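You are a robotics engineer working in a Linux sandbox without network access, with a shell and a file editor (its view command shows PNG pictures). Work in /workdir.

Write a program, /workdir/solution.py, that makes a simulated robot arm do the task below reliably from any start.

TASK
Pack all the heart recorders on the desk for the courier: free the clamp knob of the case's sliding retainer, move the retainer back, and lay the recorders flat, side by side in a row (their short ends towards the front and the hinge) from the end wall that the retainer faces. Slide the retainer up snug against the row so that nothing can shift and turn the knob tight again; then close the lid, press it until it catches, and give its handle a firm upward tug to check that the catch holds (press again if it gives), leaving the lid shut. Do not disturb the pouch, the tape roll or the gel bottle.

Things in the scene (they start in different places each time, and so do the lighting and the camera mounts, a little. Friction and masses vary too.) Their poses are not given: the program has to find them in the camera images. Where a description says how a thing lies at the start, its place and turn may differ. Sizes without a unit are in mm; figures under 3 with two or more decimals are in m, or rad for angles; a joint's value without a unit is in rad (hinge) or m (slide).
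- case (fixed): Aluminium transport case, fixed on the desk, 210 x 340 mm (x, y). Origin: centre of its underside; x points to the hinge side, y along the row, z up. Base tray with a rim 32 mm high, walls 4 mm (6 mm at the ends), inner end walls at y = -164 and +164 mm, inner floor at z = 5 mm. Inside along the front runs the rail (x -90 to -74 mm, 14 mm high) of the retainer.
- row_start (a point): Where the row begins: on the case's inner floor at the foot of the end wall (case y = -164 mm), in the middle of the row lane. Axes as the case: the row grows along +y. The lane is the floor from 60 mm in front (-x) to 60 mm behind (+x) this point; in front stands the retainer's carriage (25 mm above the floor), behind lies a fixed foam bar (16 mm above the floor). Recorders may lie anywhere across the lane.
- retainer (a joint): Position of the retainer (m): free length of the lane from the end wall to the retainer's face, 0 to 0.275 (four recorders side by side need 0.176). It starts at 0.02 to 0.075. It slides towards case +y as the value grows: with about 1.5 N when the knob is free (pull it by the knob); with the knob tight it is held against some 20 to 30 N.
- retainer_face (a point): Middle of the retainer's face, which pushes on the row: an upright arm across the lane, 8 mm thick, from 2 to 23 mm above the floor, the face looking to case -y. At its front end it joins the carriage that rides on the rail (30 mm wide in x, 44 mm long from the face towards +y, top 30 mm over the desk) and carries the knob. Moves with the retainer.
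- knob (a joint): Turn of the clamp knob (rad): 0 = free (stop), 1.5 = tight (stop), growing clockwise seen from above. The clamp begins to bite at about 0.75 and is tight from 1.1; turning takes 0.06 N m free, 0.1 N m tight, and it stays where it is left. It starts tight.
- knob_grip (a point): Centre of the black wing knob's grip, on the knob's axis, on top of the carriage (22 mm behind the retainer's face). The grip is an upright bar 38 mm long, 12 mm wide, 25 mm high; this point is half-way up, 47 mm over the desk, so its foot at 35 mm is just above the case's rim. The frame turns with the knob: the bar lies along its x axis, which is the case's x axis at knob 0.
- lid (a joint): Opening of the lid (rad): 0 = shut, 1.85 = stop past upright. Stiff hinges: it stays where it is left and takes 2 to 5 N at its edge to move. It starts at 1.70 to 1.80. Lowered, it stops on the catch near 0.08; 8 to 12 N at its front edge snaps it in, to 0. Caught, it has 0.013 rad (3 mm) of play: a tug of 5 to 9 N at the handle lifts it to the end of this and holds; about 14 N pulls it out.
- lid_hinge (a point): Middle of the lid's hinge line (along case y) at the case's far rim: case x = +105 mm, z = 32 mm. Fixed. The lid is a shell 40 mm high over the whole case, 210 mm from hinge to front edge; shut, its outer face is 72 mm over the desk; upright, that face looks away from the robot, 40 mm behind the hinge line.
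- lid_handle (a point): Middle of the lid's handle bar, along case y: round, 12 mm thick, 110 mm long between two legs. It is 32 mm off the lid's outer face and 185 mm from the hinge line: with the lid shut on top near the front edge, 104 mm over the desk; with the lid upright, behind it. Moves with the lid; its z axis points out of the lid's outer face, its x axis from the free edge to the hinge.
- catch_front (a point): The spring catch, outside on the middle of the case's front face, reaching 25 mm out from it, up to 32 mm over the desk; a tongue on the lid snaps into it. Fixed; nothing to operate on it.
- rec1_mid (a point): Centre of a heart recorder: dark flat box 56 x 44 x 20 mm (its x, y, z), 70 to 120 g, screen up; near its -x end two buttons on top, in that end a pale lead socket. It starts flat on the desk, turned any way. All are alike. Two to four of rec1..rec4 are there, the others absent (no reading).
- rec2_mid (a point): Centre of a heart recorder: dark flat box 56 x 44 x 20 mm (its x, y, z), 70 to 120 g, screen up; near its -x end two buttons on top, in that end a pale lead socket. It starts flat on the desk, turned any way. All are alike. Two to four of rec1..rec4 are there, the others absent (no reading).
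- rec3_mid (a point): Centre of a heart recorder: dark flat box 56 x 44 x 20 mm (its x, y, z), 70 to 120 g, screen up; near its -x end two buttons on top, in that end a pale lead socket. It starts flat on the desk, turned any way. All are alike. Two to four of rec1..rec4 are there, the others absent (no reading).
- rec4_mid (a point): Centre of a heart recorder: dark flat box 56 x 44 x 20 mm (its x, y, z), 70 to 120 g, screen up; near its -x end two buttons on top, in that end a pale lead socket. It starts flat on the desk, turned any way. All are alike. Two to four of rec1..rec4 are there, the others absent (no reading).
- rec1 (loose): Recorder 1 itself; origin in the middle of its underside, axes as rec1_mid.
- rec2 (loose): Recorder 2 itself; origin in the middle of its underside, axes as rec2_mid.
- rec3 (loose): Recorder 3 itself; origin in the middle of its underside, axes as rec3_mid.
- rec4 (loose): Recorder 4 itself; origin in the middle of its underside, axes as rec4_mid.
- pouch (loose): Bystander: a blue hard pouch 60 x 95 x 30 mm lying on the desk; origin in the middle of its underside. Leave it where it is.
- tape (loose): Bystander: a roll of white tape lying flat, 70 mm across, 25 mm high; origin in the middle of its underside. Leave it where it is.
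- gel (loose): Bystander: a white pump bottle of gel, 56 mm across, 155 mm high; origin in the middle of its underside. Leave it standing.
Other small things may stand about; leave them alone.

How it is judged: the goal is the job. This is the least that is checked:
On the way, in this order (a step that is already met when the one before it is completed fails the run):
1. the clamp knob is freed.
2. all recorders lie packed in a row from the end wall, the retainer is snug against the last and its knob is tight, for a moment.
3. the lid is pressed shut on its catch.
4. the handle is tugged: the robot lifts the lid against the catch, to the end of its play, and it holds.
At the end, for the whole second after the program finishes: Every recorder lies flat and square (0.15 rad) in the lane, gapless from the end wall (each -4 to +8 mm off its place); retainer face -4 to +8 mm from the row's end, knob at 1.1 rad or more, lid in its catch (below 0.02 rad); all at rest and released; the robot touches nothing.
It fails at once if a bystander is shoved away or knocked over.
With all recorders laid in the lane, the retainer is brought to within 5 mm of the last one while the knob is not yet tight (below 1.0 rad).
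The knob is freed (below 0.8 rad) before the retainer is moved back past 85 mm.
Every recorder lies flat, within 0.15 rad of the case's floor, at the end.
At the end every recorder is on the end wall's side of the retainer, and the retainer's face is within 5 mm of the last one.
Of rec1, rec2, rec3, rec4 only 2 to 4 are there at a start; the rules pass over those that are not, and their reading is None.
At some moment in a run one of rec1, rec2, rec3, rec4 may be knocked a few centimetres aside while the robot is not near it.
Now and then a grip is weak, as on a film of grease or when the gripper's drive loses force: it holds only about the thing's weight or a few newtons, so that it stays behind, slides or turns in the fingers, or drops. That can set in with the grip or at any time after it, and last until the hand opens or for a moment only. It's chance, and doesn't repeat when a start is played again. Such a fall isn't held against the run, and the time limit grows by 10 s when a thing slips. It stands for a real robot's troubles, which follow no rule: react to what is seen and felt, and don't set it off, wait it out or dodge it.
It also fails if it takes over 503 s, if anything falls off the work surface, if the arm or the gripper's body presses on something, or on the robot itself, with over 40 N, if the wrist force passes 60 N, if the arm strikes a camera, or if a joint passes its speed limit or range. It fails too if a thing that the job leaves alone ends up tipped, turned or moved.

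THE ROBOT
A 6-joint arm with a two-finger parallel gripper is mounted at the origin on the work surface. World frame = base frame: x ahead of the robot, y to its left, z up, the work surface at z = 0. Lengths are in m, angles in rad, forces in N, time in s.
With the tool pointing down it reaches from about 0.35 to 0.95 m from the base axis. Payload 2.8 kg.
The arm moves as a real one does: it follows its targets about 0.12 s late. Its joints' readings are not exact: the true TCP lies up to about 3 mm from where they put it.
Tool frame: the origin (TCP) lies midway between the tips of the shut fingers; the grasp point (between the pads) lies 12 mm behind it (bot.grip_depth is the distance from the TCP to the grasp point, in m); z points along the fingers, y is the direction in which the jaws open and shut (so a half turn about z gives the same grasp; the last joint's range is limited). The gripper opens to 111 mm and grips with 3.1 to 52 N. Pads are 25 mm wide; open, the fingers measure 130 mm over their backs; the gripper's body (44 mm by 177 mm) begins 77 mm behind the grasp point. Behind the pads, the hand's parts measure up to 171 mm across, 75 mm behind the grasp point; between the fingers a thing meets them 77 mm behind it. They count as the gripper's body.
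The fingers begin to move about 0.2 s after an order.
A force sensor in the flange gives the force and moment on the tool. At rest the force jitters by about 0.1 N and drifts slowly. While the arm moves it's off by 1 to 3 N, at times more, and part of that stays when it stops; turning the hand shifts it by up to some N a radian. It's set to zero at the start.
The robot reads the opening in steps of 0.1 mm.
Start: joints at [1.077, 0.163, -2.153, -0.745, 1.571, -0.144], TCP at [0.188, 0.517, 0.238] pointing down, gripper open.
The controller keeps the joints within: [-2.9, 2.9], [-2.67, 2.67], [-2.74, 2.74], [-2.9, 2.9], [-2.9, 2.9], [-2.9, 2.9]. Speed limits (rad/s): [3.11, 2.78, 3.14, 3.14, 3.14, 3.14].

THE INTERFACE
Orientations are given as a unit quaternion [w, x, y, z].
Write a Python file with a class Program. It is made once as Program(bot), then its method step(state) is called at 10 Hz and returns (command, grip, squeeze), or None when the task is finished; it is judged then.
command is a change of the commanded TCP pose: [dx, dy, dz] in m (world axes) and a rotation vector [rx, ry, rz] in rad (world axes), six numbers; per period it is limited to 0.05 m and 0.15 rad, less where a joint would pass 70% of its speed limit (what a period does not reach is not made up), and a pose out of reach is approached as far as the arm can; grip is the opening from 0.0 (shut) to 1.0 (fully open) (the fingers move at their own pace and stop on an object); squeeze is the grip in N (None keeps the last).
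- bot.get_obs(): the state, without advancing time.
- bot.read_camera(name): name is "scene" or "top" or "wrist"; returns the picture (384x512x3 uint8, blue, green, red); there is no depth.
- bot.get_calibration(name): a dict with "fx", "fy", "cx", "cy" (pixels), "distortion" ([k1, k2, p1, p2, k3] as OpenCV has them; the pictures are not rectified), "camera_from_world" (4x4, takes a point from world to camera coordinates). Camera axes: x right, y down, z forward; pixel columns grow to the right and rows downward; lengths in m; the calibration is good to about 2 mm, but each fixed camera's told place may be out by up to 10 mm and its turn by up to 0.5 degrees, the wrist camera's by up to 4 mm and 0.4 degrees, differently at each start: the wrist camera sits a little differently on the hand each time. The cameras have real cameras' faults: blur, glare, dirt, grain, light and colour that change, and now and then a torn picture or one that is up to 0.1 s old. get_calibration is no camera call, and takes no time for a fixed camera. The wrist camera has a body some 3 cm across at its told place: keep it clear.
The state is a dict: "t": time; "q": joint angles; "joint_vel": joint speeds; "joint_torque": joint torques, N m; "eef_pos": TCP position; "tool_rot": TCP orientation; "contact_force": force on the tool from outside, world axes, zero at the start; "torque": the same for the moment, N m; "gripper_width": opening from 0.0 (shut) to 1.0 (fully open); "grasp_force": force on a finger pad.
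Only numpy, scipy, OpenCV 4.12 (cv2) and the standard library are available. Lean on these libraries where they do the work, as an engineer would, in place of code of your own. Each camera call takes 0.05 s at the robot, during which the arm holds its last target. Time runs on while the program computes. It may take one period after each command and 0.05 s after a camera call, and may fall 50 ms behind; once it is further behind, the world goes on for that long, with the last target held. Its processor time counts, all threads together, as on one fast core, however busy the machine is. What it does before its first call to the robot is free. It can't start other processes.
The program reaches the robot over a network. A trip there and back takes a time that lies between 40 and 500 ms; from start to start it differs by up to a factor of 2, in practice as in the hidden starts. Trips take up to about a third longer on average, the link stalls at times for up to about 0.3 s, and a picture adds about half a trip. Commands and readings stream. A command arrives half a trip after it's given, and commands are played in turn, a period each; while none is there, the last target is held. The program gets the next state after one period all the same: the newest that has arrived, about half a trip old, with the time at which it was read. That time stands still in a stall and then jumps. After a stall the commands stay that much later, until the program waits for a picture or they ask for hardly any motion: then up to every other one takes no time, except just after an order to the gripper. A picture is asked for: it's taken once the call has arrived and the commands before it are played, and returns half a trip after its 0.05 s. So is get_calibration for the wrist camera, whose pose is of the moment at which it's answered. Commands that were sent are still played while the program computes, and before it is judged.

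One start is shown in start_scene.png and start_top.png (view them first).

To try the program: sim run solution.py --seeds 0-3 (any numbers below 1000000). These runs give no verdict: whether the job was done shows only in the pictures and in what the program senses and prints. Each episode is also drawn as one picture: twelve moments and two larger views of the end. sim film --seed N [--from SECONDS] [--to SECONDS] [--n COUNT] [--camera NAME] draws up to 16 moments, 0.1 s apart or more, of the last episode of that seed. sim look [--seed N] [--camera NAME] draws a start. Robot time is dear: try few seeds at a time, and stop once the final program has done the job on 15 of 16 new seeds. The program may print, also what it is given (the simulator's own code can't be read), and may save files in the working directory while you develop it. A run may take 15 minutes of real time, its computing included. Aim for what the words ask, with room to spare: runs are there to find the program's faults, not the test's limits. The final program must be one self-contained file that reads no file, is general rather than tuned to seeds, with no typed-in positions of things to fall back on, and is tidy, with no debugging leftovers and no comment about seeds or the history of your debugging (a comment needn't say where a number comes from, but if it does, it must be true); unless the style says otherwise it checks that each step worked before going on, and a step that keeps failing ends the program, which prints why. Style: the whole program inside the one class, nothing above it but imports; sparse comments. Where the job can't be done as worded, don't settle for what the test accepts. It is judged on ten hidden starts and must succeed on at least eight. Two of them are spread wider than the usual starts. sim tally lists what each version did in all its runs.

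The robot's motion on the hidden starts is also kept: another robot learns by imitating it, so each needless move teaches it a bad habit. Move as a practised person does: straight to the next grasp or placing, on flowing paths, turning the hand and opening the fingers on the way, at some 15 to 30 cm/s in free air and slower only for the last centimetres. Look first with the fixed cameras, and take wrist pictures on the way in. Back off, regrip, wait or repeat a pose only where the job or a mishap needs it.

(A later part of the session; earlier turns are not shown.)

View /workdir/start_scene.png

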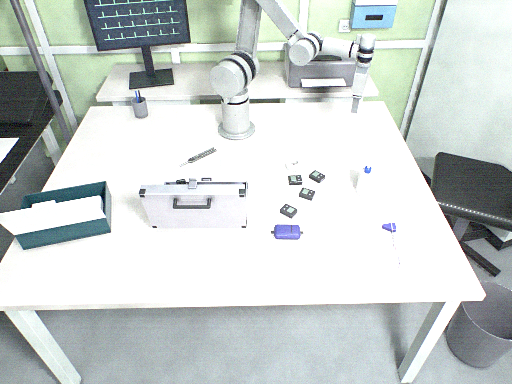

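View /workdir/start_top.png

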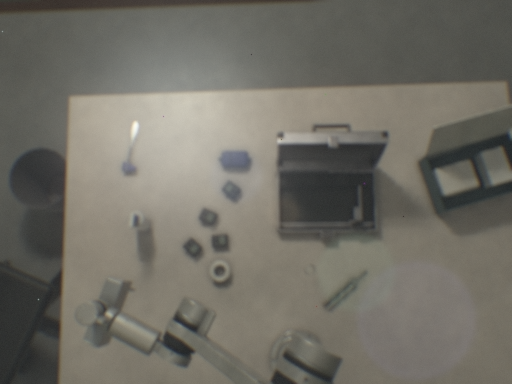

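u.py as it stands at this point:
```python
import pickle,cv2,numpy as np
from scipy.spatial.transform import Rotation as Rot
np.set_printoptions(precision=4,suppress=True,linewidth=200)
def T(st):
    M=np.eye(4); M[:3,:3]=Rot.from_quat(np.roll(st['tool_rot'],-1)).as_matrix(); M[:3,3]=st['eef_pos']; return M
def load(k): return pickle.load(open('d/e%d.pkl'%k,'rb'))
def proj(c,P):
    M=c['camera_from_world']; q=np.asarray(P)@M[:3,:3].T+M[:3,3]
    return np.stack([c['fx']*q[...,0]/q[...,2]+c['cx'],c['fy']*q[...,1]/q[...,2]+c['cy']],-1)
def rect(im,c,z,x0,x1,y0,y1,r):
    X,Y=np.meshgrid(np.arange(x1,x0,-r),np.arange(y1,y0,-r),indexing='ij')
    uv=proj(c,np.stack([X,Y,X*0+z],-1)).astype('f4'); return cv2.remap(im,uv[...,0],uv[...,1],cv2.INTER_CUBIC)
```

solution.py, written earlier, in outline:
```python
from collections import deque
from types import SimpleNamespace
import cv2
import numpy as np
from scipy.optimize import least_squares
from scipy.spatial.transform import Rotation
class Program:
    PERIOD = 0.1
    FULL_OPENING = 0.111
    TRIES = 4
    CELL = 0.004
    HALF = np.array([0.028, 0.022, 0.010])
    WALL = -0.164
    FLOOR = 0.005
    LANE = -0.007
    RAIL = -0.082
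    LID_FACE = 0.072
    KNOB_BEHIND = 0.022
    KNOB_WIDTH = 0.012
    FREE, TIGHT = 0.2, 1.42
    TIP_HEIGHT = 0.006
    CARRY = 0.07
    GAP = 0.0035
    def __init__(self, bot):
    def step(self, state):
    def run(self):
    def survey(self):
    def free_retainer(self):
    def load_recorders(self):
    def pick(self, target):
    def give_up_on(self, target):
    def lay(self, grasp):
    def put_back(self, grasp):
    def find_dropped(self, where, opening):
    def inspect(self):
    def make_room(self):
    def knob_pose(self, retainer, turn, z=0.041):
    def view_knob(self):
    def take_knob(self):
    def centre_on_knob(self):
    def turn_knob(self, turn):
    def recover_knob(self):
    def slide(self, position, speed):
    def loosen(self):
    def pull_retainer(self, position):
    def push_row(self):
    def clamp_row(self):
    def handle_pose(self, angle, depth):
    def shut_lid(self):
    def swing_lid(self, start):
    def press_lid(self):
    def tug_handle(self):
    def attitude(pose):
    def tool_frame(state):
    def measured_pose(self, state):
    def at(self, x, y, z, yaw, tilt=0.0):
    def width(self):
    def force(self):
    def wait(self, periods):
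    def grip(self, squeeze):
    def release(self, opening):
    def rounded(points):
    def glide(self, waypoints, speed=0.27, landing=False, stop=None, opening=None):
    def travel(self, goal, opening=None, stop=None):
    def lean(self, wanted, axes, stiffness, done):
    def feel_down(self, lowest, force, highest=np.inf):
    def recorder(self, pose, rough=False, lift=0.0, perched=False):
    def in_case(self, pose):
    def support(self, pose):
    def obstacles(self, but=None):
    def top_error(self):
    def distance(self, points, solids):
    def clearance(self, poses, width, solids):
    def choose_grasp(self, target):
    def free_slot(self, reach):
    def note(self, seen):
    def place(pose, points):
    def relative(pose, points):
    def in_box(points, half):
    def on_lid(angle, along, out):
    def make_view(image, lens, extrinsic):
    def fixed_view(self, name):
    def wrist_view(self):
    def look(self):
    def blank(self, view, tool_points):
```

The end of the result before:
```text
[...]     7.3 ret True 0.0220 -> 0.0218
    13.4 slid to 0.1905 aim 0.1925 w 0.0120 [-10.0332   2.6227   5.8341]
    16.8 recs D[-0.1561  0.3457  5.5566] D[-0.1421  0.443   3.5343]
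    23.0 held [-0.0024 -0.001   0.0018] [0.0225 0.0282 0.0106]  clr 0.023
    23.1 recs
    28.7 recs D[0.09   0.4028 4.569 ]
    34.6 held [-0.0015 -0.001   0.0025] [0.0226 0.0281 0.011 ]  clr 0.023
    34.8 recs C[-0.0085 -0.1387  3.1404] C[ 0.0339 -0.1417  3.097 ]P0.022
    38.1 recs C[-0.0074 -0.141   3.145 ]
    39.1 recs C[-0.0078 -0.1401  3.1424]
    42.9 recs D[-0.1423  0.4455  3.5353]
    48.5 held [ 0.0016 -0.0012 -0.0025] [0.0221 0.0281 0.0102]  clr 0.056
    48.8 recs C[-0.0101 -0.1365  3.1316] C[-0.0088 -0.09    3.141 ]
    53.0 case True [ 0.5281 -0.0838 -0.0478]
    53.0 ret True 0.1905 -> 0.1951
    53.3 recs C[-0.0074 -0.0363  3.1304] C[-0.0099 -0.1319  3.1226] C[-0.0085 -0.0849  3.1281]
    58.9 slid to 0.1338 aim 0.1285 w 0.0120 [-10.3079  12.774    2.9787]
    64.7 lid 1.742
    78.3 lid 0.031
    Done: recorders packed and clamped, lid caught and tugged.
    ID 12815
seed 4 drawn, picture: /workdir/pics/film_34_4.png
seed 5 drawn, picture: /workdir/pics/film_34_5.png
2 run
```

```bash
cd /workdir; cat > lg.py <<'E'
from u import *
import sys
from solution import Program as P
np.set_printoptions(precision=1)
log,pics,k=pickle.load(open('d/r%s.pkl'%sys.argv[1],'rb')); case=k['case']
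a,b=float(sys.argv[2]),float(sys.argv[3]); n=int(sys.argv[4]) if len(sys.argv)>4 else 1
f=lambda v:' '.join('%6.1f'%x for x in v)
for st,c,tag,op in log[::n]:
    if a<=st['t']<=b: print('%.1f'%st['t'],f(P.relative(case,c[:3])*1e3),'%5.2f|'%(c[3]-case[2]),f(P.relative(case,st['eef_pos'])*1e3),'|',f(P.relative([0,0,case[2]],st['contact_force'])),'w%.1f g%.1f'%(st['gripper_width']*111,st['grasp_force']),'/'.join(tag.split('/')[-2:]))
E
python3 lg.py 4 8.3 11.5; echo; python3 lg.py 4 56 61.5; echo; python3 lg.py 5 66 80
```

View /workdir/pics/film_34_5.png

```text
8.3  -82.1  -89.6   41.0 -1.31|  -80.5  -89.8   52.3 |    5.2    7.3    0.1 w38.0 g0.0 take_knob/grip
8.5  -82.1  -89.6   41.0 -1.31|  -79.4  -89.0   48.6 |    4.7    7.3    0.2 w38.0 g0.0 take_knob/grip
8.5  -82.1  -89.6   41.0 -1.31|  -79.1  -88.6   47.1 |    5.0    6.8   -0.4 w38.0 g0.0 take_knob/grip
8.6  -82.1  -89.6   41.0 -1.31|  -78.7  -88.1   45.5 |    5.5    6.3    0.1 w38.0 g0.0 take_knob/grip
8.8  -82.1  -89.6   41.0 -1.31|  -78.5  -87.7   44.2 |    5.3    6.4   -0.1 w38.0 g0.0 take_knob/grip
8.9  -82.1  -89.6   41.0 -1.31|  -78.4  -87.6   44.3 |    5.4    5.8    0.1 w33.9 g0.0 take_knob/grip
8.9  -82.1  -89.6   41.0 -1.31|  -78.4  -87.6   44.3 |    5.3    6.2    0.3 w29.5 g0.0 take_knob/grip
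9.0  -82.1  -89.6   41.0 -1.31|  -78.6  -87.7   44.2 |  -11.4    8.9   10.4 w20.7 g8.7 take_knob/grip
9.1  -84.2  -90.2   41.0 -1.31|  -78.7  -87.7   44.2 |  -13.8    8.4   12.1 w20.6 g9.0 centre_on_knob/glide
9.2  -86.3  -90.8   41.0 -1.31|  -78.7  -87.7   44.2 |  -13.6    8.6   12.1 w20.6 g9.0 centre_on_knob/glide
9.4  -86.3  -90.8   41.0 -1.31|  -78.7  -87.7   44.2 |  -13.9    8.4   12.1 w20.6 g9.0 centre_on_knob/wait
9.4  -86.3  -90.8   41.0 -1.31|  -78.7  -87.7   44.2 |  -13.9    8.6   11.8 w20.6 g9.0 centre_on_knob/wait
9.5  -86.3  -90.8   41.0 -1.31|  -78.7  -87.7   44.2 |  -13.8    8.4   12.2 w20.6 g9.0 centre_on_knob/wait
9.7  -86.3  -90.8   41.0 -1.31|  -78.7  -87.7   44.2 |  -13.7    8.5   12.2 w20.6 g9.0 centre_on_knob/wait
9.8  -86.3  -90.8   41.0 -1.31|  -78.6  -87.7   44.3 |  -14.0    9.5    6.6 w20.7 g9.0 centre_on_knob/wait
9.9  -86.3  -90.8   41.0 -1.31|  -79.6  -87.8   44.3 |  -12.4    2.8    0.1 w18.6 g9.0 centre_on_knob/wait
10.0  -86.3  -90.8   41.0 -1.31|  -80.6  -87.9   44.3 |  -11.2    0.1   -2.2 w16.6 g9.0 centre_on_knob/wait
10.1  -86.3  -90.8   41.0 -1.31|  -80.7  -87.9   44.4 |  -11.3    0.1   -3.2 w16.6 g9.0 release/wait
10.2  -86.3  -90.8   41.0 -1.31|  -80.7  -87.9   44.3 |  -11.3    0.1   -3.3 w16.6 g9.0 release/wait
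10.2  -86.3  -90.8   41.0 -1.31|  -80.7  -88.0   44.3 |  -11.4   -0.0   -3.2 w16.4 g9.0 release/wait
10.4  -86.3  -90.8   41.0 -1.31|  -80.7  -87.9   44.4 |  -11.2   -0.1   -3.4 w16.4 g9.0 release/wait
10.5  -86.3  -90.8   43.7 -1.31|  -80.7  -87.9   44.4 |  -11.5    0.1   -3.3 w16.4 g9.0 travel/glide
10.6  -86.3  -90.8   50.3 -1.31|  -80.7  -87.9   44.3 |  -11.4    0.1   -3.0 w16.4 g9.0 travel/glide
10.7  -86.3  -90.8   61.9 -1.31|  -80.5  -87.8   44.4 |   -1.2    3.0   -5.2 w17.4 g3.7 travel/glide
10.8  -86.3  -90.8   76.0 -1.28|  -79.0  -87.8   45.7 |    4.5    7.0   -0.5 w25.1 g0.0 travel/glide
10.8  -86.3  -90.8   85.1 -1.21|  -78.9  -87.8   45.7 |    4.4    7.1   -0.4 w36.9 g0.0 travel/glide
11.0  -86.3  -90.8   91.0 -1.10|  -79.2  -87.6   45.6 |    5.2    6.9   -0.2 w47.8 g0.0 travel/glide
11.0  -86.3  -90.8   94.4 -1.00|  -80.6  -87.5   45.3 |    5.5    7.0    0.4 w49.7 g0.0 travel/glide
11.2  -86.3  -90.8   96.8 -0.92|  -83.7  -87.5   49.8 |    5.4    7.0   -0.7 w50.0 g0.0 travel/glide
11.3  -86.3  -90.8   98.6 -0.86|  -83.2  -88.0   59.6 |    5.0    7.6   -0.6 w50.0 g0.0 travel/glide
11.4  -86.3  -90.8   99.6 -0.83|  -82.5  -88.3   74.1 |    3.8    7.2   -0.1 w50.0 g0.0 travel/glide
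11.5  -86.3  -90.8  100.0 -0.82|  -82.1  -88.4   86.7 |    5.4    7.0    0.6 w50.0 g0.0 travel/glide

56.8  -82.8   52.7   90.7 -0.20|  -77.3   53.5  103.6 |    1.1    6.4   -0.2 w38.0 g0.0 take_knob/glide
56.9  -84.2   53.6   79.2 -0.20|  -77.2   53.5  103.6 |    1.1    6.5   -0.0 w38.0 g0.0 take_knob/glide
57.0  -84.7   53.9   67.9 -0.20|  -77.2   53.5  103.6 |    1.3    6.3   -0.2 w38.0 g0.0 take_knob/glide
57.1  -84.7   54.0   59.4 -0.20|  -77.3   53.5  103.6 |    1.4    6.3   -0.1 w38.0 g0.0 take_knob/glide
57.2  -84.7   54.0   52.9 -0.20|  -76.5   53.5  104.4 |    0.5    5.7    0.6 w38.0 g0.0 take_knob/glide
57.3  -84.7   54.0   47.9 -0.20|  -75.9   54.0  103.0 |    1.4    5.5    0.7 w38.0 g0.0 take_knob/glide
57.4  -84.7   54.0   44.2 -0.20|  -77.6   54.6   97.4 |    1.3    6.1   -0.7 w38.0 g0.0 take_knob/glide
57.5  -84.7   54.0   42.6 -0.20|  -78.3   55.3   89.4 |    0.9    6.4    1.1 w38.0 g0.0 take_knob/glide
57.6  -84.7   54.0   41.0 -0.20|  -79.9   55.9   76.2 |    0.5    6.2    0.1 w38.0 g0.0 take_knob/glide
57.7  -84.7   54.0   41.0 -0.20|  -81.3   56.1   64.8 |    0.6    6.3    0.4 w38.0 g0.0 take_knob/grip
57.8  -84.7   54.0   41.0 -0.20|  -81.8   56.1   55.7 |    1.8    6.4   -0.2 w38.0 g0.0 take_knob/grip
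57.9  -84.7   54.0   41.0 -0.20|  -81.9   56.2   51.1 |    1.4    5.3    0.3 w38.0 g0.0 take_knob/grip
58.0  -84.7   54.0   41.0 -0.20|  -82.2   56.2   47.5 |    1.0    6.4    0.4 w38.0 g0.0 take_knob/grip
58.1  -84.7   54.0   41.0 -0.20|  -82.4   56.2   45.6 |    0.5    5.5    0.5 w38.0 g0.0 take_knob/grip
58.2  -84.7   54.0   41.0 -0.20|  -82.4   56.2   44.4 |    0.4    5.7    0.5 w38.0 g0.0 take_knob/grip
58.3  -84.7   54.0   41.0 -0.20|  -82.6   56.2   43.8 |    0.8    5.2    0.1 w38.0 g0.0 take_knob/grip
58.4  -84.7   54.0   41.0 -0.20|  -82.5   56.2   43.8 |    0.6    5.3    0.3 w31.3 g0.0 take_knob/grip
58.5  -84.7   54.0   41.0 -0.20|  -82.5   56.2   43.8 |    0.9    5.2    0.6 w20.7 g0.0 take_knob/grip
58.6  -84.7   54.0   41.0 -0.20|  -82.6   56.0   43.8 |   -0.5    6.8    0.3 w12.0 g9.0 take_knob/grip
58.7  -84.7   51.5   41.0 -0.20|  -82.6   56.0   43.8 |   -0.5    6.7    0.1 w12.0 g9.0 slide/glide
58.8  -84.7   47.3   41.0 -0.20|  -82.4   56.0   43.8 |   -6.1    7.2   -0.2 w12.0 g9.0 slide/glide
58.9  -84.7   42.3   41.0 -0.20|  -82.4   56.0   43.8 |   -6.1    7.2   -0.3 w12.0 g9.0 slide/glide
59.0  -84.7   37.3   41.0 -0.20|  -82.4   56.0   43.8 |   -6.0    7.3   -0.2 w12.0 g9.0 slide/glide
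59.1  -84.7   32.3   41.0 -0.20|  -82.4   56.0   43.8 |   -6.0    7.3   -0.1 w12.0 g9.0 slide/glide
59.2  -84.7   27.3   41.0 -0.20|  -82.4   56.0   43.8 |   -6.0    7.3   -0.1 w12.0 g9.0 slide/glide
59.3  -84.6   22.3   41.0 -0.20|  -82.4   55.9   43.8 |   -6.0    6.7    0.1 w12.0 g9.0 slide/glide
59.4  -84.6   17.3   41.0 -0.20|  -82.4   55.7   43.8 |   -6.9    7.6    0.5 w12.0 g9.0 slide/glide
59.5  -84.6   12.3   41.0 -0.20|  -81.8   49.4   43.8 |  -11.2    8.2    1.0 w12.0 g9.0 slide/glide
59.6  -84.6    7.4   41.0 -0.20|  -81.5   46.5   43.8 |  -12.0    8.1    0.3 w12.0 g9.0 slide/glide
59.7  -84.6    2.4   41.0 -0.20|  -80.7   39.3   43.8 |  -11.9    8.3    0.0 w12.0 g9.0 slide/glide
59.8  -84.6   -2.6   41.0 -0.20|  -80.2   35.1   43.8 |  -11.3    7.6   -0.6 w12.0 g9.0 slide/glide
59.9  -84.6   -7.6   41.0 -0.20|  -79.9   30.4   43.8 |  -11.2    7.3   -1.3 w12.0 g9.0 slide/glide
60.0  -84.5  -11.8   41.0 -0.20|  -79.5   25.4   43.9 |  -11.6    8.2   -2.5 w12.0 g9.0 slide/glide
60.1  -84.5  -14.3   41.0 -0.20|  -79.2   20.4   43.9 |  -11.2    7.3   -2.9 w12.0 g9.0 slide/glide
60.2  -84.5  -14.3   41.0 -0.20|  -79.0   15.3   43.9 |  -11.7    7.9   -2.8 w12.0 g9.0 slide/wait
60.3  -84.5  -14.3   41.0 -0.20|  -79.1   11.2   44.0 |   -8.7    8.1   -4.6 w12.0 g9.0 slide/wait
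60.4  -84.5  -14.3   41.0 -0.20|  -79.1    4.9   43.9 |  -10.3    7.3   -3.3 w12.0 g9.0 slide/wait
60.5  -84.5  -14.3   41.0 -0.20|  -79.1    0.8   43.9 |  -11.4    9.4   -1.7 w12.0 g9.0 slide/wait
60.6  -84.5  -14.3   41.0 -0.20|  -79.1   -3.8   43.9 |  -11.2    8.8   -1.6 w12.0 g9.0 slide/wait
60.7  -84.5  -14.3   41.0 -0.20|  -79.2   -7.6   43.9 |  -10.7    9.2   -2.7 w12.0 g9.0 slide/wait
60.8  -84.5  -14.3   41.0 -0.20|  -79.2   -8.7   43.9 |   -9.5    8.9   -3.1 w12.0 g9.0 slide/wait
60.9  -84.5  -14.3   41.0 -0.20|  -79.2   -8.8   43.9 |   -9.7    9.0   -3.1 w12.0 g9.0 release/wait
61.0  -84.5  -14.3   41.0 -0.20|  -79.2   -8.8   43.9 |   -9.4    9.0   -3.2 w12.0 g9.0 release/wait
61.1  -84.5  -14.3   41.0 -0.20|  -79.2   -8.8   43.9 |   -9.8    8.9   -3.3 w12.0 g9.0 release/wait
61.2  -84.5  -14.3   41.0 -0.20|  -79.2   -8.8   43.9 |   -9.5    8.7   -3.0 w12.0 g9.0 release/wait
61.3  -84.5  -14.3   43.8 -0.20|  -79.2   -8.8   43.9 |   -9.8    9.1   -2.9 w12.0 g9.0 travel/glide
61.4  -84.5  -14.3   50.8 -0.20|  -79.2   -8.8   43.9 |   -9.6    8.8   -3.3 w12.0 g9.0 travel/glide
61.5  -84.5  -14.3   63.0 -0.20|  -79.2   -8.8   43.9 |   -9.7    8.7   -3.2 w12.0 g9.0 travel/glide

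66.1  184.3    0.0  197.3 -1.57|  206.6    1.9  192.8 |    4.4   -5.7   -0.2 w25.1 g0.0 swing_lid/glide
66.2  168.1   -0.0  203.7 -1.57|  206.2    2.0  189.7 |    3.7   -6.5    0.3 w25.1 g0.0 swing_lid/glide
66.2  151.2   -0.0  208.7 -1.57|  205.9    2.1  187.6 |    4.5   -6.2   -0.5 w25.1 g0.0 swing_lid/glide
66.3  133.8   -0.0  212.2 -1.57|  205.7    2.1  186.2 |    5.7   -6.0   -0.8 w25.1 g0.0 swing_lid/glide
66.5  116.2   -0.0  214.1 -1.57|  202.2    1.9  182.4 |    4.6   -6.2    0.4 w25.1 g0.0 swing_lid/glide
66.6   98.6   -0.0  214.5 -1.57|  195.2    1.2  182.6 |    8.8   -4.6   -0.1 w22.5 g1.8 swing_lid/glide
66.7   80.9    0.0  213.2 -1.57|  185.0    0.9  188.6 |    8.4   -5.1   -2.2 w22.0 g1.2 swing_lid/glide
66.8   63.5   -0.0  210.3 -1.57|  167.3    0.5  197.3 |    5.9   -5.4   -3.7 w22.0 g1.2 swing_lid/glide
66.9   46.3   -0.0  205.9 -1.57|  153.6    0.3  202.8 |    6.4   -5.7   -1.9 w22.0 g1.1 swing_lid/glide
67.0   29.7   -0.0  200.0 -1.57|  136.6    0.1  207.6 |    6.2   -3.8    0.1 w22.0 g1.1 swing_lid/glide
67.1   13.6   -0.0  192.5 -1.57|  116.5   -0.1  210.8 |    6.5   -5.0    0.5 w22.0 g1.1 swing_lid/glide
67.2   -0.9    0.0  182.5 -1.57|  101.9   -0.4  211.5 |    5.8   -5.4    1.5 w22.0 g1.0 swing_lid/glide
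67.2  -14.2   -0.0  170.8 -1.57|   93.0   -0.6  211.3 |    5.8   -4.9    0.6 w22.0 g1.0 swing_lid/glide
67.3  -26.6   -0.0  158.2 -1.57|   79.8   -0.6  210.3 |    6.5   -5.8    0.6 w22.0 g0.9 swing_lid/glide
67.4  -38.0   -0.0  144.7 -1.57|   56.4   -0.6  206.3 |    6.1   -6.1    1.8 w22.0 g0.8 swing_lid/glide
67.6  -48.5    0.0  130.4 -1.57|   32.7   -0.6  198.7 |    6.6   -5.7    1.8 w22.0 g0.7 swing_lid/glide
67.7  -57.7    0.0  115.8 -1.57|   15.4   -0.6  191.2 |    5.3   -4.9    1.2 w22.0 g0.6 swing_lid/glide
67.7  -64.4   -0.0  104.1 -1.57|    6.7   -0.7  186.2 |    4.9   -5.4    0.8 w22.0 g0.6 swing_lid/glide
67.8  -69.4    0.0   95.3 -1.57|   -9.4   -0.7  174.7 |    5.2   -5.6    0.7 w22.0 g0.5 swing_lid/glide
68.0  -72.7   -0.0   88.7 -1.57|  -23.1   -1.0  163.8 |    5.7   -6.4    1.0 w22.0 g0.5 swing_lid/glide
68.1  -75.1   -0.0   83.7 -1.57|  -34.4   -1.1  151.1 |    4.5   -5.6    1.0 w22.0 g0.5 swing_lid/glide
68.2  -76.8   -0.0   79.9 -1.57|  -43.3   -1.1  139.2 |    4.0   -6.5   -0.0 w22.0 g0.4 swing_lid/glide
68.3  -77.6   -0.0   78.0 -1.57|  -55.3   -1.1  120.8 |    4.2   -6.6    1.5 w22.0 g0.4 swing_lid/glide
68.3  -78.3   -0.0   76.4 -1.57|  -60.0   -1.1  112.7 |    4.5   -6.8   -0.3 w22.0 g0.3 swing_lid/glide
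68.4  -78.3   -0.0   76.4 -1.57|  -66.5   -0.9  101.4 |    5.0   -5.7   -0.2 w22.0 g0.3 press_lid/wait
68.6  -78.3   -0.0   76.4 -1.57|  -72.2   -0.9   90.7 |    3.2   -5.3    0.5 w22.0 g0.2 press_lid/wait
68.7  -78.3   -0.0   76.4 -1.57|  -73.5   -1.0   86.6 |    1.1   -3.4   16.6 w22.0 g7.7 press_lid/wait
68.8  -78.3   -0.0   76.4 -1.57|  -74.3   -1.0   84.1 |    5.3   -4.3   12.1 w22.0 g5.8 press_lid/wait
68.9  -78.3   -0.0   75.9 -1.57|  -75.4   -1.0   81.0 |    8.1   -4.9    6.4 w21.9 g2.7 feel_down/lean
68.9  -78.3   -0.0   75.6 -1.57|  -75.9   -1.0   80.1 |    6.6   -6.1    5.5 w21.9 g2.0 feel_down/lean
69.0  -78.3   -0.0   75.3 -1.57|  -78.3   -0.6   77.1 |    3.1   -5.7    0.1 w22.0 g0.0 feel_down/lean
69.1  -78.3   -0.0   75.1 -1.57|  -78.6   -0.5   76.7 |    3.2   -5.4   -0.1 w22.0 g0.0 feel_down/lean
69.3  -78.3   -0.0   75.1 -1.57|  -78.6   -0.2   76.2 |    3.8   -5.8   -0.3 w22.0 g0.0 feel_down/lean
69.3  -78.3   -0.0   75.0 -1.57|  -78.4   -0.2   76.2 |    3.7   -5.7    0.1 w22.0 g0.0 feel_down/lean
69.5  -78.3   -0.0   75.0 -1.57|  -78.6   -0.0   75.3 |    4.0   -6.4   -0.6 w22.0 g0.0 feel_down/lean
69.6  -78.3   -0.0   74.7 -1.57|  -78.8    0.0   74.6 |    4.1   -6.7   -1.0 w22.0 g0.0 feel_down/lean
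69.7  -78.3   -0.0   74.4 -1.57|  -78.8    0.1   74.3 |    4.2   -6.3   -0.5 w22.0 g0.0 feel_down/lean
69.8  -78.3   -0.0   74.1 -1.57|  -78.8    0.1   74.2 |    4.1   -6.3   -0.4 w22.0 g0.0 feel_down/lean
69.9  -78.3   -0.0   73.9 -1.57|  -78.7    0.1   74.2 |    4.0   -6.4   -0.5 w22.0 g0.0 feel_down/lean
70.0  -78.3   -0.0   73.8 -1.57|  -78.7    0.1   74.2 |    4.1   -6.6   -0.5 w22.0 g0.0 feel_down/lean
70.0  -78.3   -0.0   73.7 -1.57|  -78.7    0.1   74.2 |    3.8   -6.3   -0.4 w22.0 g0.0 feel_down/lean
70.1  -78.3   -0.0   73.6 -1.57|  -78.6    0.1   74.0 |    3.6   -6.3   -0.3 w22.0 g0.0 feel_down/lean
70.3  -78.3   -0.0   73.5 -1.57|  -78.7    0.1   73.4 |    4.3   -6.2    0.4 w22.0 g0.0 feel_down/lean
70.4  -78.3   -0.0   73.2 -1.57|  -78.7    0.1   73.2 |    4.1   -5.7    0.5 w22.0 g0.0 feel_down/lean
70.5  -78.3   -0.0   73.0 -1.57|  -78.7    0.1   73.0 |    3.7   -5.5    1.0 w22.0 g0.3 feel_down/lean
70.5  -78.3   -0.0   72.8 -1.57|  -78.7    0.1   72.9 |    3.6   -5.7    0.8 w22.0 g0.3 feel_down/lean
70.6  -78.3   -0.0   72.6 -1.57|  -78.6    0.1   72.9 |    3.5   -5.7    1.0 w22.0 g0.3 feel_down/lean
70.8  -78.3   -0.0   72.4 -1.57|  -78.6    0.1   72.8 |    3.6   -5.7    0.6 w22.0 g0.3 feel_down/lean
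70.8  -78.3   -0.0   72.3 -1.57|  -78.6    0.1   72.7 |    3.4   -5.4    1.1 w22.0 g0.3 feel_down/lean
71.0  -78.3   -0.0   72.4 -1.57|  -78.5    0.0   72.5 |   -0.3   -4.7    6.6 w21.9 g3.0 feel_down/lean
71.1  -78.7   -0.0   73.9 -1.57|  -78.3   -0.0   72.5 |   -2.5   -4.5    9.4 w21.9 g4.7 tug_handle/glide
71.1  -79.6    0.0   77.5 -1.57|  -78.3   -0.0   72.4 |   -4.4   -3.9   11.9 w21.9 g6.0 tug_handle/glide
71.2  -80.0    0.0   79.0 -1.57|  -78.1   -0.1   72.4 |   -4.8   -3.4   13.7 w21.9 g7.0 tug_handle/glide
71.4  -80.0    0.0   79.0 -1.57|  -78.0   -0.1   72.4 |   -5.8   -3.2   16.1 w21.9 g8.1 tug_handle/grip
71.4  -80.0    0.0   79.0 -1.57|  -78.0   -0.1   72.4 |   -6.8   -2.9   17.1 w21.9 g8.7 tug_handle/grip
71.5  -80.0    0.0   79.0 -1.57|  -78.0   -0.1   72.3 |   -7.3   -2.8   17.5 w21.9 g9.0 tug_handle/grip
71.7  -80.0    0.0   79.0 -1.57|  -77.9   -0.2   72.5 |    1.6   -5.0    3.0 w22.0 g1.6 tug_handle/grip
71.8  -80.0    0.0   79.0 -1.57|  -77.8   -0.2   73.9 |    3.5   -5.8   -0.4 w22.0 g0.0 tug_handle/grip
71.8  -80.0    0.0   79.0 -1.57|  -77.9   -0.4   74.7 |    3.3   -6.4    0.3 w22.0 g0.0 tug_handle/grip
72.0  -80.0    0.0   79.0 -1.57|  -78.7   -0.5   78.7 |    4.1   -5.7    0.1 w22.0 g0.0 tug_handle/grip
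72.1  -80.0    0.0   79.0 -1.57|  -79.2   -0.3   78.6 |    3.7   -6.1   -0.1 w17.0 g0.0 tug_handle/grip
72.2  -80.0    0.0   79.0 -1.57|  -79.3   -0.2   78.5 |   16.7   -9.5   -4.7 w11.1 g6.5 tug_handle/grip
72.2  -79.2   -0.1   79.2 -1.57|  -79.3   -0.2   78.5 |   17.0   -9.2   -4.9 w10.9 g6.5 tug_handle/lean
72.3  -78.5   -0.3   79.3 -1.57|  -79.2   -0.2   78.5 |   17.0   -9.2   -5.0 w10.9 g6.5 tug_handle/lean
72.4  -78.0   -0.4   79.4 -1.57|  -79.2   -0.2   78.5 |   17.2   -9.3   -5.0 w10.9 g6.5 tug_handle/lean
72.6  -77.8   -0.4   79.5 -1.57|  -79.2   -0.2   78.5 |   17.1   -9.6   -5.0 w10.9 g6.5 tug_handle/lean
72.7  -77.7   -0.4   79.5 -1.57|  -79.2   -0.2   78.5 |   17.2   -9.2   -5.0 w10.9 g6.5 tug_handle/lean
72.8  -77.6   -0.5   79.5 -1.57|  -79.2   -0.2   78.5 |   17.0   -9.5   -5.0 w10.9 g6.5 tug_handle/lean
72.9  -77.6   -0.5   79.5 -1.57|  -79.2   -0.2   78.5 |   17.3   -9.4   -4.8 w10.9 g6.5 tug_handle/lean
73.0  -77.2   -0.6   80.0 -1.57|  -79.4   -0.2   78.4 |   16.9  -10.5    1.0 w11.2 g6.5 tug_handle/lean
73.0  -76.7   -0.8   80.4 -1.57|  -79.5   -0.1   78.4 |   16.8  -11.0    1.0 w11.5 g6.5 tug_handle/lean
73.1  -76.1   -1.0   80.6 -1.57|  -79.7   -0.1   78.4 |   17.2  -12.1    0.8 w11.8 g6.5 tug_handle/lean
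73.2  -75.8   -1.2   80.7 -1.57|  -79.8   -0.1   78.4 |   17.0  -12.6    1.2 w12.0 g6.5 tug_handle/lean
73.4  -75.5   -1.1   80.7 -1.57|  -79.4   -0.2   78.4 |   17.5  -10.0    0.1 w11.2 g6.5 tug_handle/lean
73.5  -75.4   -1.1   80.8 -1.57|  -79.4   -0.1   78.4 |   17.3  -10.0    0.8 w11.1 g6.5 tug_handle/lean
73.6  -75.3   -1.0   80.8 -1.57|  -79.3   -0.2   78.4 |   16.7   -9.2   -0.2 w10.9 g6.5 tug_handle/lean
73.7  -75.2   -1.0   80.8 -1.57|  -79.3   -0.2   78.5 |   14.7   -8.4   -3.5 w10.9 g6.5 tug_handle/lean
73.8  -75.1   -1.0   81.1 -1.57|  -79.3   -0.2   78.5 |   11.8   -7.6   -1.3 w10.9 g6.5 tug_handle/lean
73.9  -75.0   -1.1   81.6 -1.57|  -79.3   -0.2   78.5 |    8.4   -6.9    1.4 w10.9 g6.5 tug_handle/lean
74.0  -75.3   -1.1   82.1 -1.57|  -79.2   -0.2   78.4 |    2.4   -5.6    5.1 w10.9 g6.5 tug_handle/lean
74.0  -75.6   -0.9   82.6 -1.57|  -79.2   -0.2   78.3 |   -2.4   -3.6    8.1 w10.9 g6.5 tug_handle/lean
74.2  -75.7   -0.9   82.9 -1.57|  -79.2   -0.2   78.3 |   -2.5   -4.0    8.1 w10.9 g6.5 tug_handle/lean
74.3  -75.7   -0.8   83.1 -1.57|  -79.2   -0.2   78.3 |   -2.9   -3.7    8.8 w10.9 g6.5 tug_handle/lean
74.4  -75.7   -0.7   83.1 -1.57|  -79.2   -0.2   78.3 |   -2.8   -4.1    8.3 w10.9 g6.5 tug_handle/lean
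74.4  -75.4   -0.8   82.8 -1.57|  -79.3   -0.2   78.4 |    1.0   -5.0    0.1 w10.9 g6.5 tug_handle/lean
74.5  -75.3   -0.8   82.6 -1.57|  -79.2   -0.2   78.5 |   -1.0   -4.0   -2.3 w10.9 g6.5 tug_handle/lean
74.6  -75.4   -0.7   82.9 -1.57|  -79.0   -0.2   79.1 |   -1.9   -2.4   -1.8 w10.9 g6.5 tug_handle/lean
74.8  -75.3   -0.5   83.1 -1.57|  -78.5   -0.3   80.5 |    3.6   -1.6   -4.0 w10.9 g6.5 tug_handle/lean
74.9  -75.6   -0.2   83.5 -1.57|  -78.3   -0.3   80.8 |   -2.0    0.4   -1.5 w10.9 g6.5 tug_handle/lean
75.0  -75.7   -0.0   83.8 -1.57|  -78.2   -0.3   80.9 |   -1.0    0.6   -1.8 w10.9 g6.5 tug_handle/lean
75.1  -76.0    0.1   84.0 -1.57|  -78.2   -0.4   80.9 |   -3.3    1.1   -0.9 w10.9 g6.5 tug_handle/lean
75.2  -76.0    0.2   84.0 -1.57|  -78.2   -0.4   81.0 |   -4.6    1.6   -0.3 w10.9 g6.5 tug_handle/lean
75.3  -76.0    0.3   83.9 -1.57|  -78.2   -0.4   81.0 |   -4.8    1.8   -0.4 w10.9 g6.5 tug_handle/lean
75.3  -76.1    0.3   84.0 -1.57|  -78.2   -0.4   81.0 |   -4.6    1.5   -0.4 w10.9 g6.5 tug_handle/lean
75.5  -75.8    0.4   84.2 -1.57|  -78.2   -0.3   80.9 |   -1.7    0.9   -0.0 w10.9 g6.5 tug_handle/lean
75.6  -75.8    0.4   84.2 -1.57|  -78.3   -0.4   81.2 |    5.4   -1.7   -9.8 w10.9 g6.5 tug_handle/wait
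75.7  -75.8    0.4   84.2 -1.57|  -78.2   -0.4   81.7 |    3.1   -3.8  -10.7 w10.9 g6.5 tug_handle/wait
75.8  -75.8    0.4   84.2 -1.57|  -78.1   -0.5   81.9 |   -0.0   -4.2  -10.4 w10.9 g6.5 tug_handle/wait
75.9  -75.8    0.4   84.2 -1.57|  -78.0   -0.5   82.0 |   -6.4   -2.9   -9.5 w10.9 g6.5 tug_handle/wait
76.0  -76.8    0.3   83.0 -1.57|  -78.0   -0.5   82.0 |   -6.3   -2.9   -9.6 w10.9 g6.5 tug_handle/glide
76.1  -79.0    0.1   80.2 -1.57|  -78.0   -0.5   82.0 |   -8.4   -2.7   -7.0 w10.9 g6.5 tug_handle/glide
76.2  -80.0    0.0   79.0 -1.57|  -78.0   -0.5   82.0 |   -8.3   -2.5   -6.7 w10.9 g6.5 tug_handle/glide
76.2  -80.0    0.0   79.0 -1.57|  -78.0   -0.5   82.0 |   -8.6   -2.7   -6.7 w10.9 g6.5 release/wait
76.4  -80.0    0.0   79.0 -1.57|  -78.0   -0.5   82.0 |   -8.6   -2.6   -6.9 w10.9 g6.5 release/wait
76.5  -80.0    0.0   79.0 -1.57|  -78.0   -0.5   82.0 |   -8.3   -2.6   -6.5 w10.9 g6.5 release/wait
76.6  -80.0    0.0   79.0 -1.57|  -77.8   -0.6   82.1 |   -9.6   -0.9  -10.3 w11.2 g6.5 release/wait
76.7  -80.0    0.0   81.7 -1.57|  -76.5   -0.9   82.4 |   -9.2    0.4   -5.8 w13.5 g6.5 shut_lid/glide
76.8  -80.0    0.0   87.9 -1.57|  -76.3   -1.0   82.2 |   -9.1    1.6    3.0 w14.0 g6.5 shut_lid/glide
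76.9  -80.0    0.0   99.0 -1.57|  -76.2   -1.0   82.0 |   -9.1    1.9    5.0 w14.3 g6.5 shut_lid/glide
77.0  -80.0    0.0  114.5 -1.57|  -75.3   -1.4   82.8 |    4.0   -5.2   -0.5 w20.0 g0.0 shut_lid/glide
77.0  -80.0    0.0  130.0 -1.57|  -75.0   -1.5   83.1 |    4.0   -5.6   -0.3 w27.5 g0.0 shut_lid/glide
77.1  -80.0    0.0  141.1 -1.57|  -75.9   -1.2   82.0 |    3.2   -5.8   -0.8 w34.9 g0.0 shut_lid/glide
77.3  -80.0    0.0  147.3 -1.57|  -77.8   -0.6   80.9 |    4.0   -6.3    0.1 w35.9 g0.0 shut_lid/glide
77.3  -80.0    0.0  150.0 -1.57|  -79.7   -0.0   81.0 |    3.6   -5.5   -1.7 w36.0 g0.0 shut_lid/glide
77.5  -80.0    0.0  150.0 -1.57|  -82.5    0.7   90.8 |    3.8   -5.4   -0.3 w36.0 g0.0 look/wait
77.6  -80.0    0.0  150.0 -1.57|  -85.0    1.5  103.9 |    4.5   -5.0   -0.4 w36.0 g0.0 look/wait
77.7  -80.0    0.0  150.0 -1.57|  -84.2    1.3  119.3 |    3.8   -5.9   -0.4 w36.0 g0.0 end
```

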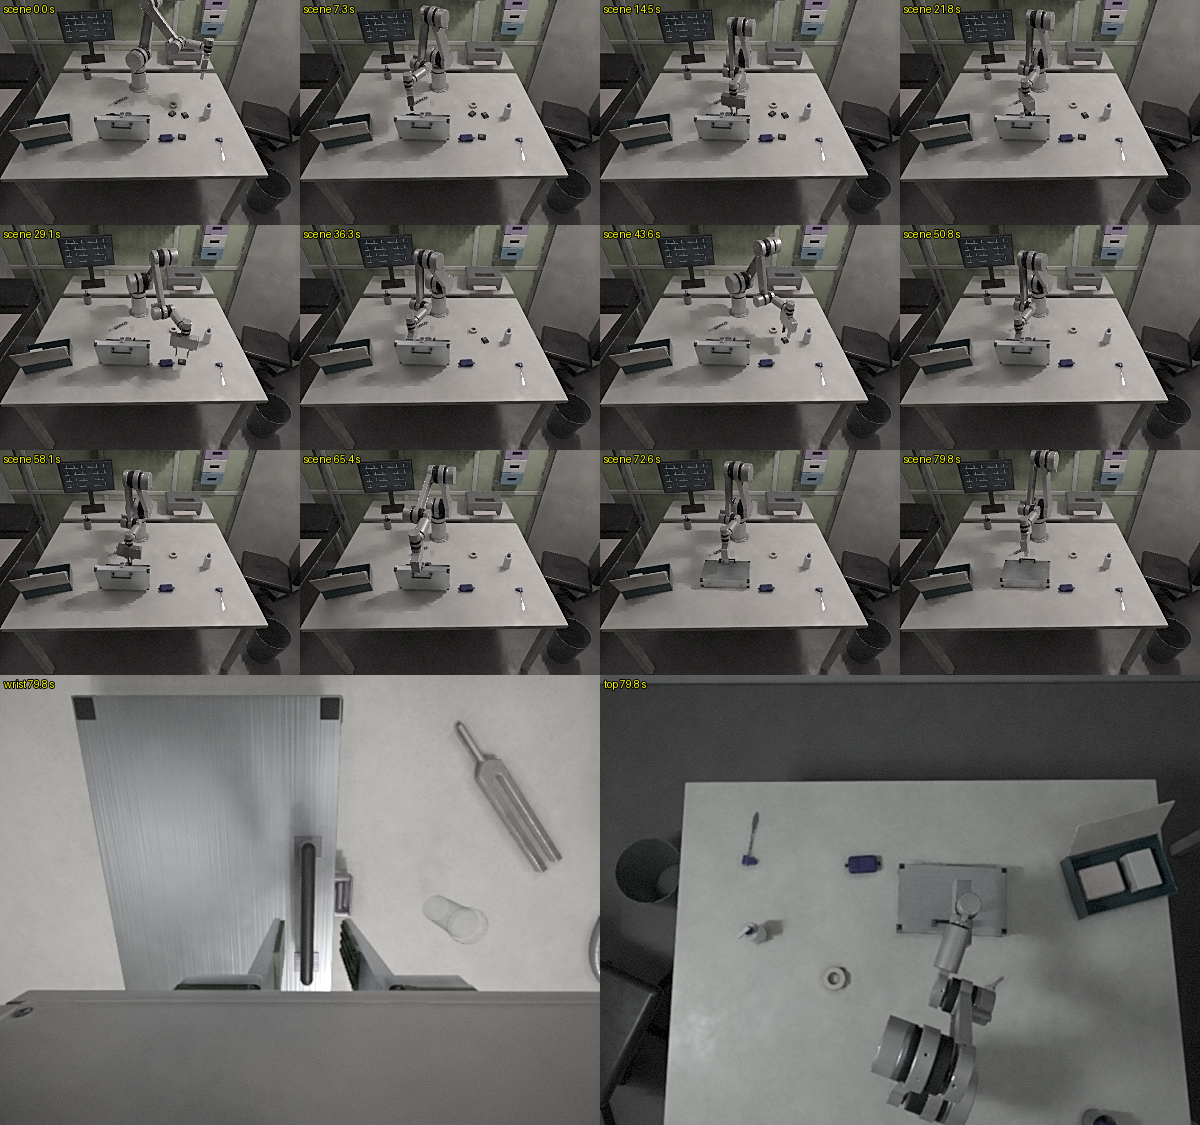

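```bash
cd /workdir; python3 lg.py 4 0 8.3; python3 - <<'E'
from u import *
np.set_printoptions(precision=1)
for s in (4,5):
    log,pics,k=pickle.load(open('d/r%d.pkl'%s,'rb'))
    ts=np.array([l[0]['t'] for l in log])
    for n,im,o,tag in pics:
        if n=='wrist' and 3<o['t']<80:
            i=np.searchsorted(ts,o['t'])-2; R=T(o); print(s,'%.1f'%o['t'],(o['eef_pos']-log[i][1][:3])*1e3,'%.3f'%(np.arctan2(R[1,0],R[0,0])-log[i][1][3]),R[:2,2]*1e3,np.abs(o['joint_vel']).max().round(3),tag)
E
```

```text
0.0 -399.2  530.9  237.4  1.30| -400.2  533.0  237.8 |    0.0    0.0    0.0 w111.1 g0.0 travel/glide
2.5 -396.4  525.3  236.1  1.28| -400.2  533.0  237.8 |   -0.2    0.1    0.1 w111.1 g0.0 travel/glide
2.6 -391.8  515.8  234.0  1.24| -400.2  533.0  237.8 |    0.1    0.1   -0.1 w111.1 g0.0 travel/glide
2.7 -385.2  502.4  231.1  1.18| -400.2  533.0  237.8 |    0.1    0.0    0.1 w111.1 g0.0 travel/glide
2.9 -376.7  485.3  227.3  1.11| -400.2  533.0  237.8 |   -0.2   -0.1    0.1 w111.1 g0.0 travel/glide
2.9 -367.4  466.4  223.1  1.03| -400.2  533.0  237.8 |    0.1    0.2   -0.1 w111.1 g0.0 travel/glide
3.1 -358.1  447.5  219.0  0.95| -400.2  531.9  237.3 |    0.4    0.7    0.0 w110.8 g0.0 travel/glide
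3.1 -348.8  428.6  214.8  0.87| -398.9  527.7  235.8 |   -0.2    2.1    0.8 w105.2 g0.0 travel/glide
3.2 -339.5  409.7  210.6  0.79| -395.6  521.4  234.6 |    1.6    1.6    0.5 w96.7 g0.0 travel/glide
3.4 -330.2  390.8  206.5  0.71| -384.2  499.9  230.7 |    0.9    2.3    0.5 w76.3 g0.0 travel/glide
3.5 -320.9  372.0  202.3  0.63| -375.6  482.8  227.2 |    0.5    1.6   -0.2 w64.1 g0.0 travel/glide
3.5 -311.6  353.1  198.1  0.55| -368.7  468.8  224.2 |    0.1    1.7   -0.2 w54.9 g0.0 travel/glide
3.6 -302.3  334.2  193.9  0.47| -359.6  450.6  220.5 |   -0.6    2.9   -1.4 w42.6 g0.0 travel/glide
3.8 -293.0  315.3  189.8  0.39| -349.1  429.5  215.9 |    0.0    3.2    0.1 w38.5 g0.0 travel/glide
3.8 -283.7  296.4  185.6  0.31| -342.2  415.4  212.6 |   -1.0    2.9    0.9 w38.0 g0.0 travel/glide
4.0 -274.3  277.5  181.4  0.23| -330.6  391.8  207.5 |   -0.1    2.0   -0.8 w38.0 g0.0 travel/glide
4.0 -265.0  258.6  177.3  0.15| -330.6  391.8  207.5 |   -0.1    2.0   -0.8 w38.0 g0.0 travel/glide
4.1 -255.7  239.7  173.1  0.07| -319.7  369.8  202.7 |   -0.8    2.6   -0.9 w38.0 g0.0 travel/glide
4.2 -246.4  220.8  168.9 -0.01| -311.2  352.7  199.1 |   -0.2    2.3    0.2 w38.0 g0.0 travel/glide
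4.3 -237.1  201.9  164.7 -0.09| -296.9  323.4  192.4 |   -0.2    2.7   -0.7 w38.0 g0.0 travel/glide
4.5 -227.8  183.0  160.6 -0.17| -291.6  313.7  190.7 |   -1.1    4.8    0.2 w38.0 g0.0 travel/glide
4.5 -218.5  164.2  156.4 -0.25| -284.6  299.3  187.1 |   -0.6    5.6   -0.7 w38.0 g0.0 travel/glide
4.7 -209.2  145.3  152.2 -0.33| -274.0  277.5  182.2 |    0.2    5.8   -0.4 w38.0 g0.0 travel/glide
4.7 -199.9  126.4  148.1 -0.41| -269.2  268.1  180.2 |    0.6    5.1   -0.9 w38.0 g0.0 travel/glide
4.8 -190.6  107.5  143.9 -0.49| -259.5  249.3  177.1 |    0.6    5.3    1.3 w38.0 g0.0 travel/glide
5.0 -181.3   88.6  139.7 -0.57| -244.6  221.3  173.4 |   -0.5    6.3   -0.2 w38.0 g0.0 travel/glide
5.0 -172.0   69.7  135.5 -0.65| -239.0  210.3  171.1 |    0.2    6.7   -0.1 w38.0 g0.0 travel/glide
5.1 -162.7   50.8  131.4 -0.73| -232.0  196.1  167.8 |    1.0    7.0   -0.7 w38.0 g0.0 travel/glide
5.2 -153.3   31.9  127.2 -0.80| -224.8  182.1  164.6 |    0.4    6.7    0.6 w38.0 g0.0 travel/glide
5.4 -144.0   13.0  123.0 -0.88| -204.5  148.7  159.3 |    0.4    7.7   -0.3 w38.0 g0.0 travel/glide
5.5 -134.7   -5.9  118.9 -0.96| -195.4  131.4  155.9 |    1.5    6.0   -0.8 w38.0 g0.0 travel/glide
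5.6 -125.4  -24.8  114.7 -1.04| -186.0  110.8  150.9 |    2.4    8.1   -0.4 w38.0 g0.0 travel/glide
5.7 -116.1  -43.7  110.5 -1.12| -178.3   88.6  144.2 |    2.8    6.9    1.5 w38.0 g0.0 travel/glide
5.8 -107.7  -60.8  106.7 -1.20| -173.1   74.5  140.0 |    2.1    7.9    0.1 w38.0 g0.0 travel/glide
5.8 -101.1  -74.1  103.8 -1.25| -166.2   60.5  136.9 |    2.7    6.6    0.6 w38.0 g0.0 travel/glide
6.0  -96.4  -83.6  101.7 -1.29| -152.8   33.9  131.2 |    3.9    7.1   -0.7 w38.0 g0.0 travel/glide
6.0  -93.6  -89.3  100.4 -1.32| -148.1   24.5  129.2 |    3.9    7.9    0.7 w38.0 g0.0 travel/glide
6.1  -92.6  -91.3  100.0 -1.33| -139.5    7.3  125.4 |    3.2    7.5   -0.1 w38.0 g0.0 travel/glide
6.3  -92.6  -91.3  100.0 -1.33| -124.7  -22.5  119.0 |    3.8    6.6   -0.7 w38.0 g0.0 look/wait
6.3  -92.6  -91.3  100.0 -1.33| -117.0  -38.0  115.6 |    3.2    6.1    0.0 w38.0 g0.0 look/wait
6.5  -91.4  -91.1   97.6 -1.32| -108.0  -56.4  111.4 |    4.7    6.9   -0.9 w38.0 g0.0 take_knob/glide
7.2  -88.2  -90.6   91.5 -1.32|  -88.8  -89.3  103.9 |    5.7    6.8    0.3 w38.0 g0.0 take_knob/glide
7.4  -84.0  -89.9   80.4 -1.31|  -89.0  -89.2  103.2 |    6.0    7.3    0.1 w38.0 g0.0 take_knob/glide
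7.5  -82.4  -89.7   68.8 -1.31|  -89.1  -89.2  103.0 |    5.8    7.3    0.1 w38.0 g0.0 take_knob/glide
7.6  -82.1  -89.6   59.9 -1.31|  -89.1  -89.2  103.0 |    5.7    7.2   -0.1 w38.0 g0.0 take_knob/glide
7.7  -82.1  -89.6   53.2 -1.31|  -89.0  -89.2  102.4 |    5.6    7.1   -0.2 w38.0 g0.0 take_knob/glide
7.8  -82.1  -89.6   48.2 -1.31|  -88.3  -89.3   98.9 |    5.9    7.2    0.2 w38.0 g0.0 take_knob/glide
7.8  -82.1  -89.6   44.3 -1.31|  -86.5  -90.0   94.6 |    6.0    7.2    0.3 w38.0 g0.0 take_knob/glide
7.9  -82.1  -89.6   42.6 -1.31|  -84.3  -90.8   90.3 |    4.8    7.6    0.7 w38.0 g0.0 take_knob/glide
8.1  -82.1  -89.6   41.0 -1.31|  -80.3  -91.2   79.6 |    6.1    6.7    0.4 w38.0 g0.0 take_knob/glide
8.1  -82.1  -89.6   41.0 -1.31|  -80.1  -90.8   73.1 |    4.9    6.5   -0.2 w38.0 g0.0 take_knob/grip
8.2  -82.1  -89.6   41.0 -1.31|  -80.6  -90.4   64.9 |    5.5    6.4    0.0 w38.0 g0.0 take_knob/grip
4 7.1 [4.  1.7 4. ] 0.000 [-0.7  1.3] 0.009 free_retainer/view_knob/look/wait
4 12.4 [3.5 2.2 2.8] 0.000 [-4.1  2.1] 0.011 free_retainer/pull_retainer/recover_knob/look/wait
4 21.7 [4.  1.4 3.5] -0.000 [0.3 4. ] 0.006 load_recorders/pick/look_for/look/wait
4 27.1 [4.  1.8 3.9] 0.000 [-1.2  3.1] 0.002 load_recorders/lay/look/wait
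4 32.7 [4.  1.4 3.6] -0.001 [-1.7 -2.9] 0.004 load_recorders/pick/look_for/look/wait
4 38.8 [3.9 1.5 3.8] -0.000 [-1.8  2.9] 0.009 load_recorders/lay/look/wait
4 44.3 [4.1 1.3 3.6] -0.000 [-3.   1.8] 0.004 load_recorders/pick/look_for/look/wait
4 50.4 [3.7 2.  2. ] 0.001 [-4.2  3.6] 0.006 load_recorders/lay/look/wait
4 54.7 [4.5 1.3 3. ] -0.001 [-3.9 -0.7] 0.01 inspect/view_knob/look/wait
4 62.9 [3.1 1.2 2.6] -0.000 [-5.1 -1.8] 0.007 clamp_row/view_knob/look/wait
4 68.0 [3.6 1.6 2.8] -0.000 [-4.3 -1.3] 0.003 inspect/view_knob/look/wait
4 75.5 [4.  1.2 4.1] -0.000 [-1.8 -2.5] 0.005 clamp_row/view_knob/look/wait
5 7.2 [8.7 3.8 8.6] 0.000 [-5.2  6.9] 0.005 free_retainer/view_knob/look/wait
5 16.6 [-0.3 -0.1 -0.6] -0.001 [-5.8 -6.6] 0.004 load_recorders/pick/look_for/look/wait
5 23.0 [ 0.2  0.2 -0.1] 0.001 [0.5 8.1] 0.004 load_recorders/lay/look/wait
5 28.5 [ 0.1 -0.2  0.7] -0.001 [-7.3  2.4] 0.006 load_recorders/pick/look_for/look/wait
5 34.6 [ 0.1  0.3 -0.1] 0.001 [0.1 8.7] 0.002 load_recorders/lay/look/wait
5 38.0 [ 0.   0.4 -0.7] 0.000 [0.3 9.2] 0.006 load_recorders/pick/look_for/look/wait
5 39.0 [ 0.   0.  -0.6] -0.000 [0.2 9.3] 0.001 load_recorders/pick/look_for/look/wait
5 42.8 [ 0.1 -0.3 -0.3] -0.000 [-2.9  8.1] 0.004 load_recorders/pick/look_for/look/wait
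5 48.5 [ 0.2  0.4 -1.8] 0.000 [-2.  10.3] 0.012 load_recorders/lay/look/wait
5 52.9 [ 0.3 -0.4 -0.9] -0.001 [-9.4  1.2] 0.007 inspect/view_knob/look/wait
5 64.7 [-0.2 -0.4  1. ] -0.002 [-117.5   14.9] 0.007 shut_lid/find_lid/find_lid/look/wait
5 78.3 [-0.7  0.2 -1.8] -0.000 [-2.8 10.2] 0.006 shut_lid/find_lid/find_lid/look/wait
```

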